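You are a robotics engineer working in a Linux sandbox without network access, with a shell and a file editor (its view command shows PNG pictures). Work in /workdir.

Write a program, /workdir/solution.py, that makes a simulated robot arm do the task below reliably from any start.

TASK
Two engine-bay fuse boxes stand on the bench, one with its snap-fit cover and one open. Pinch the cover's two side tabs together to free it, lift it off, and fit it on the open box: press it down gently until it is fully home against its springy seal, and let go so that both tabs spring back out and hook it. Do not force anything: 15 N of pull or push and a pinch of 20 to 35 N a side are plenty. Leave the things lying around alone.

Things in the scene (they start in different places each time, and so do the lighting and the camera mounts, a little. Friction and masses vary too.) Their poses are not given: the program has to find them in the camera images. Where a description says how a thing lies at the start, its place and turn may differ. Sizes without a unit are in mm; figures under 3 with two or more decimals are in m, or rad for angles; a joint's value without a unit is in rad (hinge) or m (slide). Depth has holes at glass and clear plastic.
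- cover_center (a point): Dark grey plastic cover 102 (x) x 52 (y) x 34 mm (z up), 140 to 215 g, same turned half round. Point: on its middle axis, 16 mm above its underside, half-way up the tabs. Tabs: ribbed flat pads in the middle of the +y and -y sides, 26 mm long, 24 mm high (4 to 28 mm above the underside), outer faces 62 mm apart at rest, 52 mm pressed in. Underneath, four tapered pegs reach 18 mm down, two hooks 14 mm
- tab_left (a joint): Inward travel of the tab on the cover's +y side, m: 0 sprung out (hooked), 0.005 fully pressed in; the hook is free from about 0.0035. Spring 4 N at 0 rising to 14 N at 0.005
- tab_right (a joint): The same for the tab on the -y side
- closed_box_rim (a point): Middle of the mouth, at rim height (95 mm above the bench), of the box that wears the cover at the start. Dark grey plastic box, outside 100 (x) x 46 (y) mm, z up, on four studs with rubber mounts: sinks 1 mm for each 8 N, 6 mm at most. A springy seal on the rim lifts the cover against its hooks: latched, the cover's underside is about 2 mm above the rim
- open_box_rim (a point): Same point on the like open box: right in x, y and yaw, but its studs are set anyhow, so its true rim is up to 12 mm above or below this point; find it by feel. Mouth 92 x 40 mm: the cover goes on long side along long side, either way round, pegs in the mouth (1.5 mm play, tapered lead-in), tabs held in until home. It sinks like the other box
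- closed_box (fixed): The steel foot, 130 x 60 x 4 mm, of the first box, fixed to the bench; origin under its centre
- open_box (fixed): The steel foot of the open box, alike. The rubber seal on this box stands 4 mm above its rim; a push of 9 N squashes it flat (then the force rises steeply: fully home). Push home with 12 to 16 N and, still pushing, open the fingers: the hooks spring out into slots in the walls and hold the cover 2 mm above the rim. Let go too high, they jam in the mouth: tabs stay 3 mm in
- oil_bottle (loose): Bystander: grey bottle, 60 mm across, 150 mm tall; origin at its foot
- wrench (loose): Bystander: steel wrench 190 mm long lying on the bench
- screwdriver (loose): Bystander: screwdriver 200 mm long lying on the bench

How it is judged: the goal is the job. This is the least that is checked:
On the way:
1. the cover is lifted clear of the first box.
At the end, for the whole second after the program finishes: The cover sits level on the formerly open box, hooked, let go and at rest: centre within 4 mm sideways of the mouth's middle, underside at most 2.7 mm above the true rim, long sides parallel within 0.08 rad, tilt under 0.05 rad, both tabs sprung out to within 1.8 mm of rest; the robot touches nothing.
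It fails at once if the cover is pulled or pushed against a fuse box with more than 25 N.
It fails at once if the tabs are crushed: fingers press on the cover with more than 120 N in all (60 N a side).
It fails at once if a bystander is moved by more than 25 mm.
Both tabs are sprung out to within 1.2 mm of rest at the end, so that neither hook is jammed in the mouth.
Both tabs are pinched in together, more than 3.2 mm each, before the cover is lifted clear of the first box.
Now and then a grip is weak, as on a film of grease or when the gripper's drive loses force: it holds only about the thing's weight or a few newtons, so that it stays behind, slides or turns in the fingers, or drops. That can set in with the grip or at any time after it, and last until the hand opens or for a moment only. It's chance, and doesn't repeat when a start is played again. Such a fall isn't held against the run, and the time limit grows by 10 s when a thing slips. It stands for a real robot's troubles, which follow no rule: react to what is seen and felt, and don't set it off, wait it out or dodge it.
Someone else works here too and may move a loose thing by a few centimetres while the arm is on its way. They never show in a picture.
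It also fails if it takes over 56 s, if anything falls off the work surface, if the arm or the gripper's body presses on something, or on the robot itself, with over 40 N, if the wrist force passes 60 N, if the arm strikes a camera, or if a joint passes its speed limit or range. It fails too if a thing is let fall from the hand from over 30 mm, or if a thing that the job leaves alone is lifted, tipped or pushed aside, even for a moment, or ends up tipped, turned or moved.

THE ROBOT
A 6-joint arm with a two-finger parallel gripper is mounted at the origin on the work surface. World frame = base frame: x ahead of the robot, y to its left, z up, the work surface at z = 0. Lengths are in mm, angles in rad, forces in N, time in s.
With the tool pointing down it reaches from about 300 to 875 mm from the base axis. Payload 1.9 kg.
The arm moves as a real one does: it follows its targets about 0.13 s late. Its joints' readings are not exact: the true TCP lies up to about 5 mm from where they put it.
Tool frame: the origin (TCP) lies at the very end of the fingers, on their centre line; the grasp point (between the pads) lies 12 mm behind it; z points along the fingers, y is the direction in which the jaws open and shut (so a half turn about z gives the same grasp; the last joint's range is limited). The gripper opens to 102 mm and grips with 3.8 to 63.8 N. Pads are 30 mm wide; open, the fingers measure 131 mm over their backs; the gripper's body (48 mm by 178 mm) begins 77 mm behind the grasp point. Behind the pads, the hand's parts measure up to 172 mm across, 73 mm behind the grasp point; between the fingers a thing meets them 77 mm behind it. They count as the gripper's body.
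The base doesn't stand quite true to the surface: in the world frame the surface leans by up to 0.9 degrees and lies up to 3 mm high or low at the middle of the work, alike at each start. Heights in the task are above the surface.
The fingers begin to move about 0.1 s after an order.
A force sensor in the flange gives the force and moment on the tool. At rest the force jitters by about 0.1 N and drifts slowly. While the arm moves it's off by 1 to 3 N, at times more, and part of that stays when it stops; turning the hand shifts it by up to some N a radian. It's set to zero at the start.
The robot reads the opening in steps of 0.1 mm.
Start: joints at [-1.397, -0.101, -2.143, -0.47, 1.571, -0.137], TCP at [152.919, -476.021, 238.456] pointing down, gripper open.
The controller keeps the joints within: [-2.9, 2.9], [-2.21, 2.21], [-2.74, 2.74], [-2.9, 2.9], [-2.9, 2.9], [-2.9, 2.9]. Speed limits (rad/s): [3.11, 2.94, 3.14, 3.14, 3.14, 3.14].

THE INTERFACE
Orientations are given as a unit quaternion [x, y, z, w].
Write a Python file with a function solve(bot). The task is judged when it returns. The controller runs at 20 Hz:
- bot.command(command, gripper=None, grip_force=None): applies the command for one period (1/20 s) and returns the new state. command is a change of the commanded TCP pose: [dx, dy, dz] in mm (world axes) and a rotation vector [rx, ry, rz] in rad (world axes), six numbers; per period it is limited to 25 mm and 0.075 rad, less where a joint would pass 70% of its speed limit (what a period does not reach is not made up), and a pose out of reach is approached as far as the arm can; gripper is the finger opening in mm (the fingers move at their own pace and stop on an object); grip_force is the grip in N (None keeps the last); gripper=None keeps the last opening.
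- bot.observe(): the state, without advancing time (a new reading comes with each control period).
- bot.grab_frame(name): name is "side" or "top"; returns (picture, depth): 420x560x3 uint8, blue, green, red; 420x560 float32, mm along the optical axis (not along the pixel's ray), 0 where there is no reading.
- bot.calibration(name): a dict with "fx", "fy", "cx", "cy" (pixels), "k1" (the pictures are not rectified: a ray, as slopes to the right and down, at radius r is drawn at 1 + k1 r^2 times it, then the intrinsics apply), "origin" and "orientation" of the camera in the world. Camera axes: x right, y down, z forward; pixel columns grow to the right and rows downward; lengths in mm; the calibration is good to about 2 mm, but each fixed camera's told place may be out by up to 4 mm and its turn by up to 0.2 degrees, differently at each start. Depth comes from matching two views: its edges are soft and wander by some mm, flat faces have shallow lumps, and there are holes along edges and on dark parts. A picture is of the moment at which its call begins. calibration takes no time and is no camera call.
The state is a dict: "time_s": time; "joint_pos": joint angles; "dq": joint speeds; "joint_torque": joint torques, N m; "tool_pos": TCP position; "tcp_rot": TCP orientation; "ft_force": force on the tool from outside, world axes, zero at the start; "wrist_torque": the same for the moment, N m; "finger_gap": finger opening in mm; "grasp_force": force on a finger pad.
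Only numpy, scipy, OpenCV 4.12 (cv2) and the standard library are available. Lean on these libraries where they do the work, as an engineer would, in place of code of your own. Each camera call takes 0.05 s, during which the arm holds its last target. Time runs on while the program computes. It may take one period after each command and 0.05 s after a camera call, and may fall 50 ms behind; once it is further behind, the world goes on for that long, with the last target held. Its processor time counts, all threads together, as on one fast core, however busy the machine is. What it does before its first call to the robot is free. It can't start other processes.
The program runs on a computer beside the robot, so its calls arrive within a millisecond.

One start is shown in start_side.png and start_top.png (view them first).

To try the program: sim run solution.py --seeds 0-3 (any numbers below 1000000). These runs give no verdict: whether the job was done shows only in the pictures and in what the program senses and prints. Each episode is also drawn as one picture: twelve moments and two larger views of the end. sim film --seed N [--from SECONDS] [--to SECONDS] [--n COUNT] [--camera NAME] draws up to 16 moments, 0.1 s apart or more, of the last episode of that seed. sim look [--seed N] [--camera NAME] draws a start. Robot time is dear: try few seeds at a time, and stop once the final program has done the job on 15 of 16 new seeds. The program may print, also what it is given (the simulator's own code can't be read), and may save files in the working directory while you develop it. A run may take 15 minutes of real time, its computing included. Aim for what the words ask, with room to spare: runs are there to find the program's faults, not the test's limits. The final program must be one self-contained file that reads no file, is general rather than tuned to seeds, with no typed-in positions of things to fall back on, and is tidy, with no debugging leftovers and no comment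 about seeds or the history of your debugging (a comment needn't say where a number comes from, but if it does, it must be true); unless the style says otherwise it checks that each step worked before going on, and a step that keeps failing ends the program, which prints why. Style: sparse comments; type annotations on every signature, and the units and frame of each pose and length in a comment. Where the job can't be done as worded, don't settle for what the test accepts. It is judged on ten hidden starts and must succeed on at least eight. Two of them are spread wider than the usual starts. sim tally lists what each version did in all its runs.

View /workdir/start_side.png

View /workdir/start_top.png

```bash
cd /workdir; ls -la; sim --help; nproc; python3 -V
```

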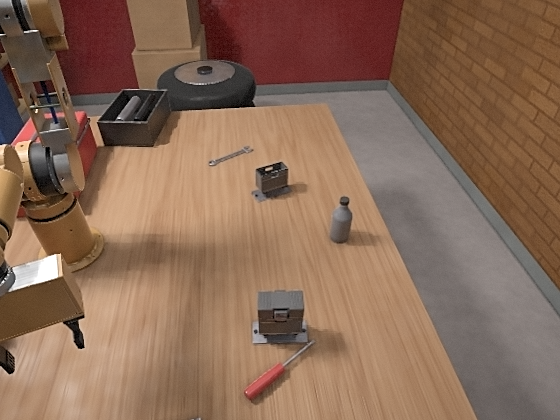

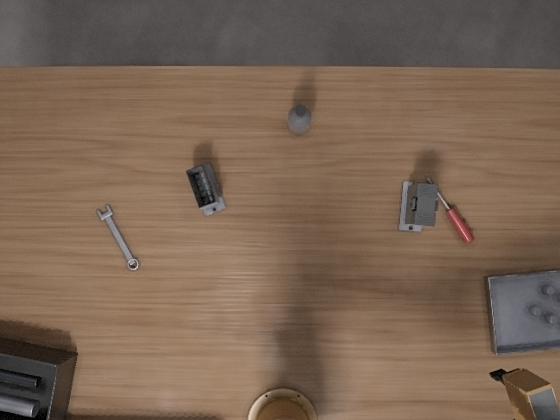

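```text
total 604
drwxr-xr-x  3 agent agent   4096 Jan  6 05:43 .
drwxr-xr-x 23 root  root    4096 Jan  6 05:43 ..
drwxr-xr-x  2 agent agent   4096 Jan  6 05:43 pics
-rw-r--r--  1 agent agent 328614 Jan  1  1970 start_side.png
-rw-r--r--  1 agent agent 271424 Jan  1  1970 start_top.png
usage: sim [-h] {run,look,film,tally} ...

positional arguments:
  {run,look,film,tally}

options:
  -h, --help            show this help message and exit
4
Python 3.13.15
```

```bash
cd /workdir; sim run --help; sim look --help; sim film --help; sim tally --help; ls pics; python3 -c "import matplotlib; print(matplotlib.__version__)"
cat > grab.py <<'E'
import numpy as np, pickle, time, os
def solve(bot):
    d={'s':bot.observe()}
    for n in ('top','side'):
        d[n]=[bot.grab_frame(n) for _ in range(4)]
        d[n+'_c']=bot.calibration(n)
    print(d['s'],d['top_c'],d['side_c'])
    os.makedirs('data',exist_ok=True)
    pickle.dump(d,open('data/g%d.pkl'%len(os.listdir('data')),'wb'))
E
sim run grab.py --seeds 0-0; ls data pics
```

```text
usage: sim run [-h] [--seeds SEEDS] [--film] program

positional arguments:
  program

options:
  -h, --help     show this help message and exit
  --seeds SEEDS
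  --film
usage: sim look [-h] [--seed SEED] [--camera CAMERA]

options:
  -h, --help       show this help message and exit
  --seed SEED
  --camera CAMERA
usage: sim film [-h] [--seed SEED] [--from START] [--to STOP] [--n N]
                [--camera CAMERA]

options:
  -h, --help       show this help message and exit
  --seed SEED
  --from START
  --to STOP
  --n N
  --camera CAMERA
usage: sim tally [-h] [program]

positional arguments:
  program

options:
  -h, --help  show this help message and exit
seed 0: ran (1.7 s)
  peaks (forces smoothed over 0.04 s; joint_speed as a share of its limit): {'wrist_N': 0.02, 'joint_speed': 0.0}
  printed:
    {'time_s': 0.0, 'joint_pos': array([-1.39700655, -0.10089125, -2.14262763, -0.469799  ,  1.57079849,
           -0.13700302]), 'dq': array([ 1.81853313e-03, -9.46130122e-04, -3.43886925e-03, -1.13107962e-03,
           -2.70481061e-03, -6.90605609e-05]), 'joint_torque': array([ 1.98612791e-01, -1.60668518e+01,  2.09482656e+01, -4.48524982e+00,
            2.18101965e-03,  3.14309393e-03]), 'tool_pos': array([ 152.88554272, -475.8489906 ,  238.11242381]), 'tcp_rot': array([ 8.08026339e-01, -5.89146085e-01, -4.10027323e-04, -3.96718688e-04]), 'ft_force': array([0., 0., 0.]), 'wrist_torque': array([-3.43765761e-05, -4.83689408e-04,  2.92588753e-04]), 'grasp_force': 0.0, 'finger_gap': 101.97} {'fx': 473.2609282806263, 'fy': 473.2609282806263, 'cx': 281.86323335655464, 'cy': 199.79832784076527, 'k1': -0.04326008391365323, 'origin': array([ 517.07088841,   16.41117894, 1268.79644094]), 'orientation': array([ 0.7113312 , -0.7021659 ,  0.02612111, -0.01699029])} {'fx': 398.70930621117043, 'fy': 398.70930621117043, 'cx': 277.0185592478856, 'cy': 210.18161771078053, 'k1': -0.04956117226044519, 'origin': array([ 495.2956086 , -841.56923252,  878.5706448 ]), 'orientation': array([ 0.9151035 , -0.05923873,  0.01957099, -0.39836331])}
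1 run
data:
g0.pkl

pics:
Traceback (most recent call last):
  File "<string>", line 1, in <module>
    import matplotlib; print(matplotlib.__version__)
    ^^^^^^^^^^^^^^^^^
ModuleNotFoundError: No module named 'matplotlib'
```

```bash
cd /workdir; sed -i '/print(d/d' grab.py; sim run grab.py --seeds 1-7 | tail -3; ls data pics
cat > viz.py <<'E'
import numpy as np, pickle, cv2,sys
ims=[]
for i in range(8):
    d=pickle.load(open(f'data/g{i}.pkl','rb'))
    ims.append(np.hstack([d['top'][0][0],d['side'][0][0]]))
cv2.imwrite('a.png',np.vstack([np.hstack(ims[i:i+2]) for i in (0,2,4,6)]))
E
python3 viz.py
```

View /workdir/a.png

```text
seed 7: ran (1.7 s)
  peaks (forces smoothed over 0.04 s; joint_speed as a share of its limit): {'wrist_N': 0.02, 'joint_speed': 0.0}
7 run
data:
g0.pkl
g1.pkl
g2.pkl
g3.pkl
g4.pkl
g5.pkl
g6.pkl
g7.pkl

pics:
```

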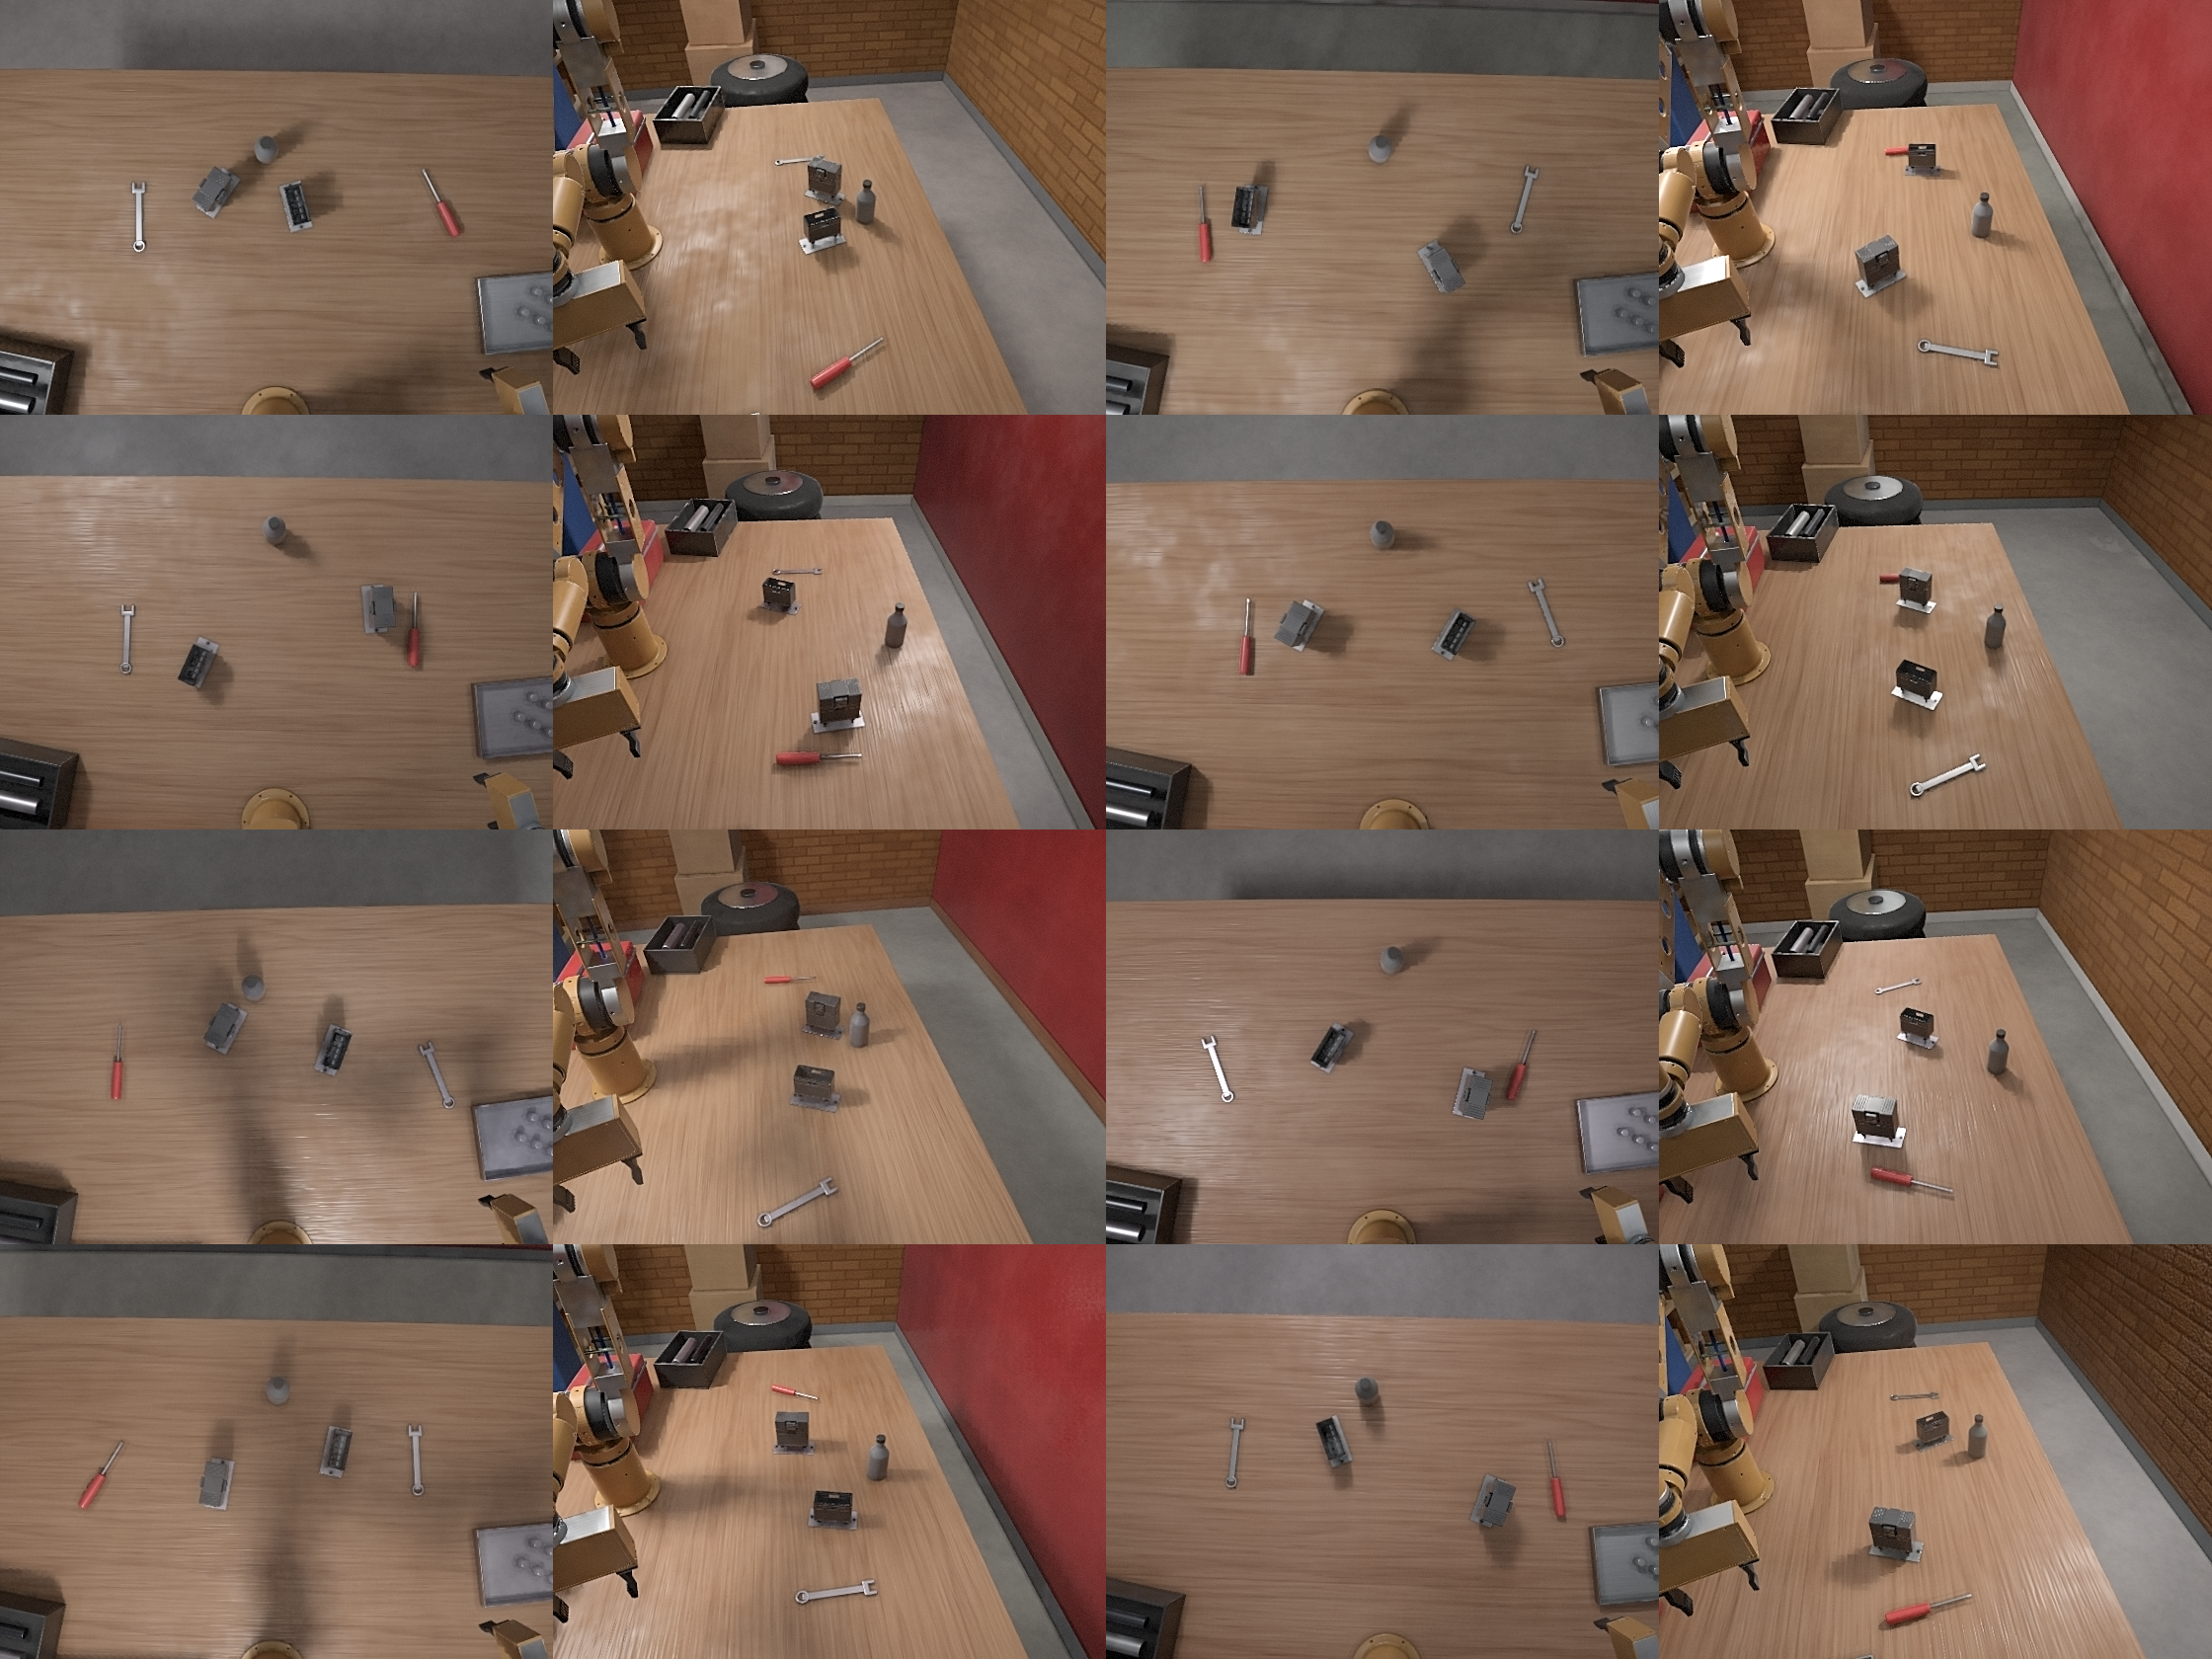

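```bash
cd /workdir; cat > common.py <<'E'
import numpy as np, pickle, cv2
from scipy.spatial.transform import Rotation as R
def rays(c):
    u,v=np.meshgrid(np.arange(560.),np.arange(420.))
    x=(u-c['cx'])/c['fx'];y=(v-c['cy'])/c['fy'];a,b=x,y
    for _ in range(6):
        s=1+c['k1']*(a*a+b*b);a,b=x/s,y/s
    return np.dstack([a,b,np.ones_like(a)])@R.from_quat(c['orientation']).as_matrix().T
def proj(c,P):
    q=(P-c['origin'])@R.from_quat(c['orientation']).as_matrix()
    a=q[...,:2]/q[...,2:];a=a*(1+c['k1']*(a*a).sum(-1,keepdims=True))
    return a*[c['fx'],c['fy']]+[c['cx'],c['cy']]
def cloud(c,d): 
    P=c['origin']+rays(c)*d[...,None];P[d==0]=np.nan;return P
E
cat > viz.py <<'E'
from common import *
from scipy import ndimage as N
rows=[]
for i in range(4):
    d=pickle.load(open(f'data/g{i}.pkl','rb'))
    P=cloud(d['top_c'],d['top'][0][1])
    for n in ('top','side'):
        Q=cloud(d[n+'_c'],d[n][0][1]); m=(abs(Q[...,2])<15)&(Q[...,0]>300)&(Q[...,0]<850)&(abs(Q[...,1])<450)
        A=np.c_[Q[m][:,:2]-[550,0],np.ones(m.sum())];k=np.linalg.lstsq(A,Q[m][:,2],rcond=None)[0]
        dd=d[n][0][1]-d[n][1][1]
        print(i,n,k,np.std(A@k-Q[m][:,2]),np.std(dd[m&(d[n][1][1]>0)]), np.std(d[n][0][0].astype(float)-d[n][1][0]))
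    m=(P[...,2]>50)&(P[...,0]>300)&(abs(P[...,1])<450)
    l,n=N.label(N.binary_closing(m,iterations=2))
    for j in range(1,n+1):
        if (l==j).sum()<350: continue
        c=np.nanmean(P[l==j],0);print(c,(l==j).sum()); c[2]=70
        row=[]
        for nm in ('top','side'):
            u,v=proj(d[nm+'_c'],c).astype(int);Q=cloud(d[nm+'_c'],d[nm][0][1])
            s=np.s_[v-40:v+40,u-40:u+40]
            row.append(cv2.resize(d[nm][0][0][s],None,fx=5,fy=5,interpolation=cv2.INTER_CUBIC))
            h=cv2.applyColorMap(np.clip(np.nan_to_num(Q[s][...,2])*1.6+15,0,255).astype('u1'),cv2.COLORMAP_TURBO);h[np.isnan(Q[s][...,2])]=255
            row.append(cv2.resize(h,None,fx=5,fy=5,interpolation=0))
        rows.append(np.hstack(row))
cv2.imwrite('a.png',np.vstack(rows[:4]));cv2.imwrite('b.png',np.vstack(rows[4:8]))
E
python3 viz.py
```

View /workdir/a.png

View /workdir/b.png

```text
0 top [-0.00559297 -0.01408917  4.39003067] 2.9696219295176434 3.8117874 2.270144055789417
0 side [-0.00563307 -0.01377278 -4.48428756] 2.780791698114008 3.7432036 2.996057874628027
[711.23697916  35.79498008 105.79210763] 463
[605.25676932 165.31838356 122.10095796] 1029
[574.98565447 -44.31466392  63.10750759] 696
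1 top [-0.00224605 -0.0113955  -0.29131542] 3.0739970313972784 3.7613776 2.277143823183149
1 side [-0.00483909 -0.0154834  -4.22438029] 2.843343936966564 3.7548609 3.0280341306116254
[715.86811196   3.60236426 108.63942176] 472
[564.43448372 340.71469808  65.32901177] 926
[ 419.8818512  -154.56553048  123.94676396] 1097
2 top [-0.00513166 -0.01678421 -3.65021342] 3.152366838229901 3.9652402 2.2886239828892947
2 side [-0.00400632 -0.01752912 -1.82416458] 2.6095487947243803 3.6231964 3.4696144862487586
[782.99343473  10.54017035 102.26253279] 403
[ 585.24301248 -259.86444715  122.78449516] 1049
3 top [-0.00370957 -0.01306759  0.15635102] 3.139030071050834 3.765079 2.2244726525266367
3 side [-7.04094624e-05 -1.56666654e-02  1.31848123e+00] 2.6559869618670158 3.637271 3.3214671575760057
[774.48157944  34.60427874 105.61881365] 423
[547.44849595 244.58295942 118.65668006] 1043
[ 529.56019164 -155.31196178   61.94748381] 655
```

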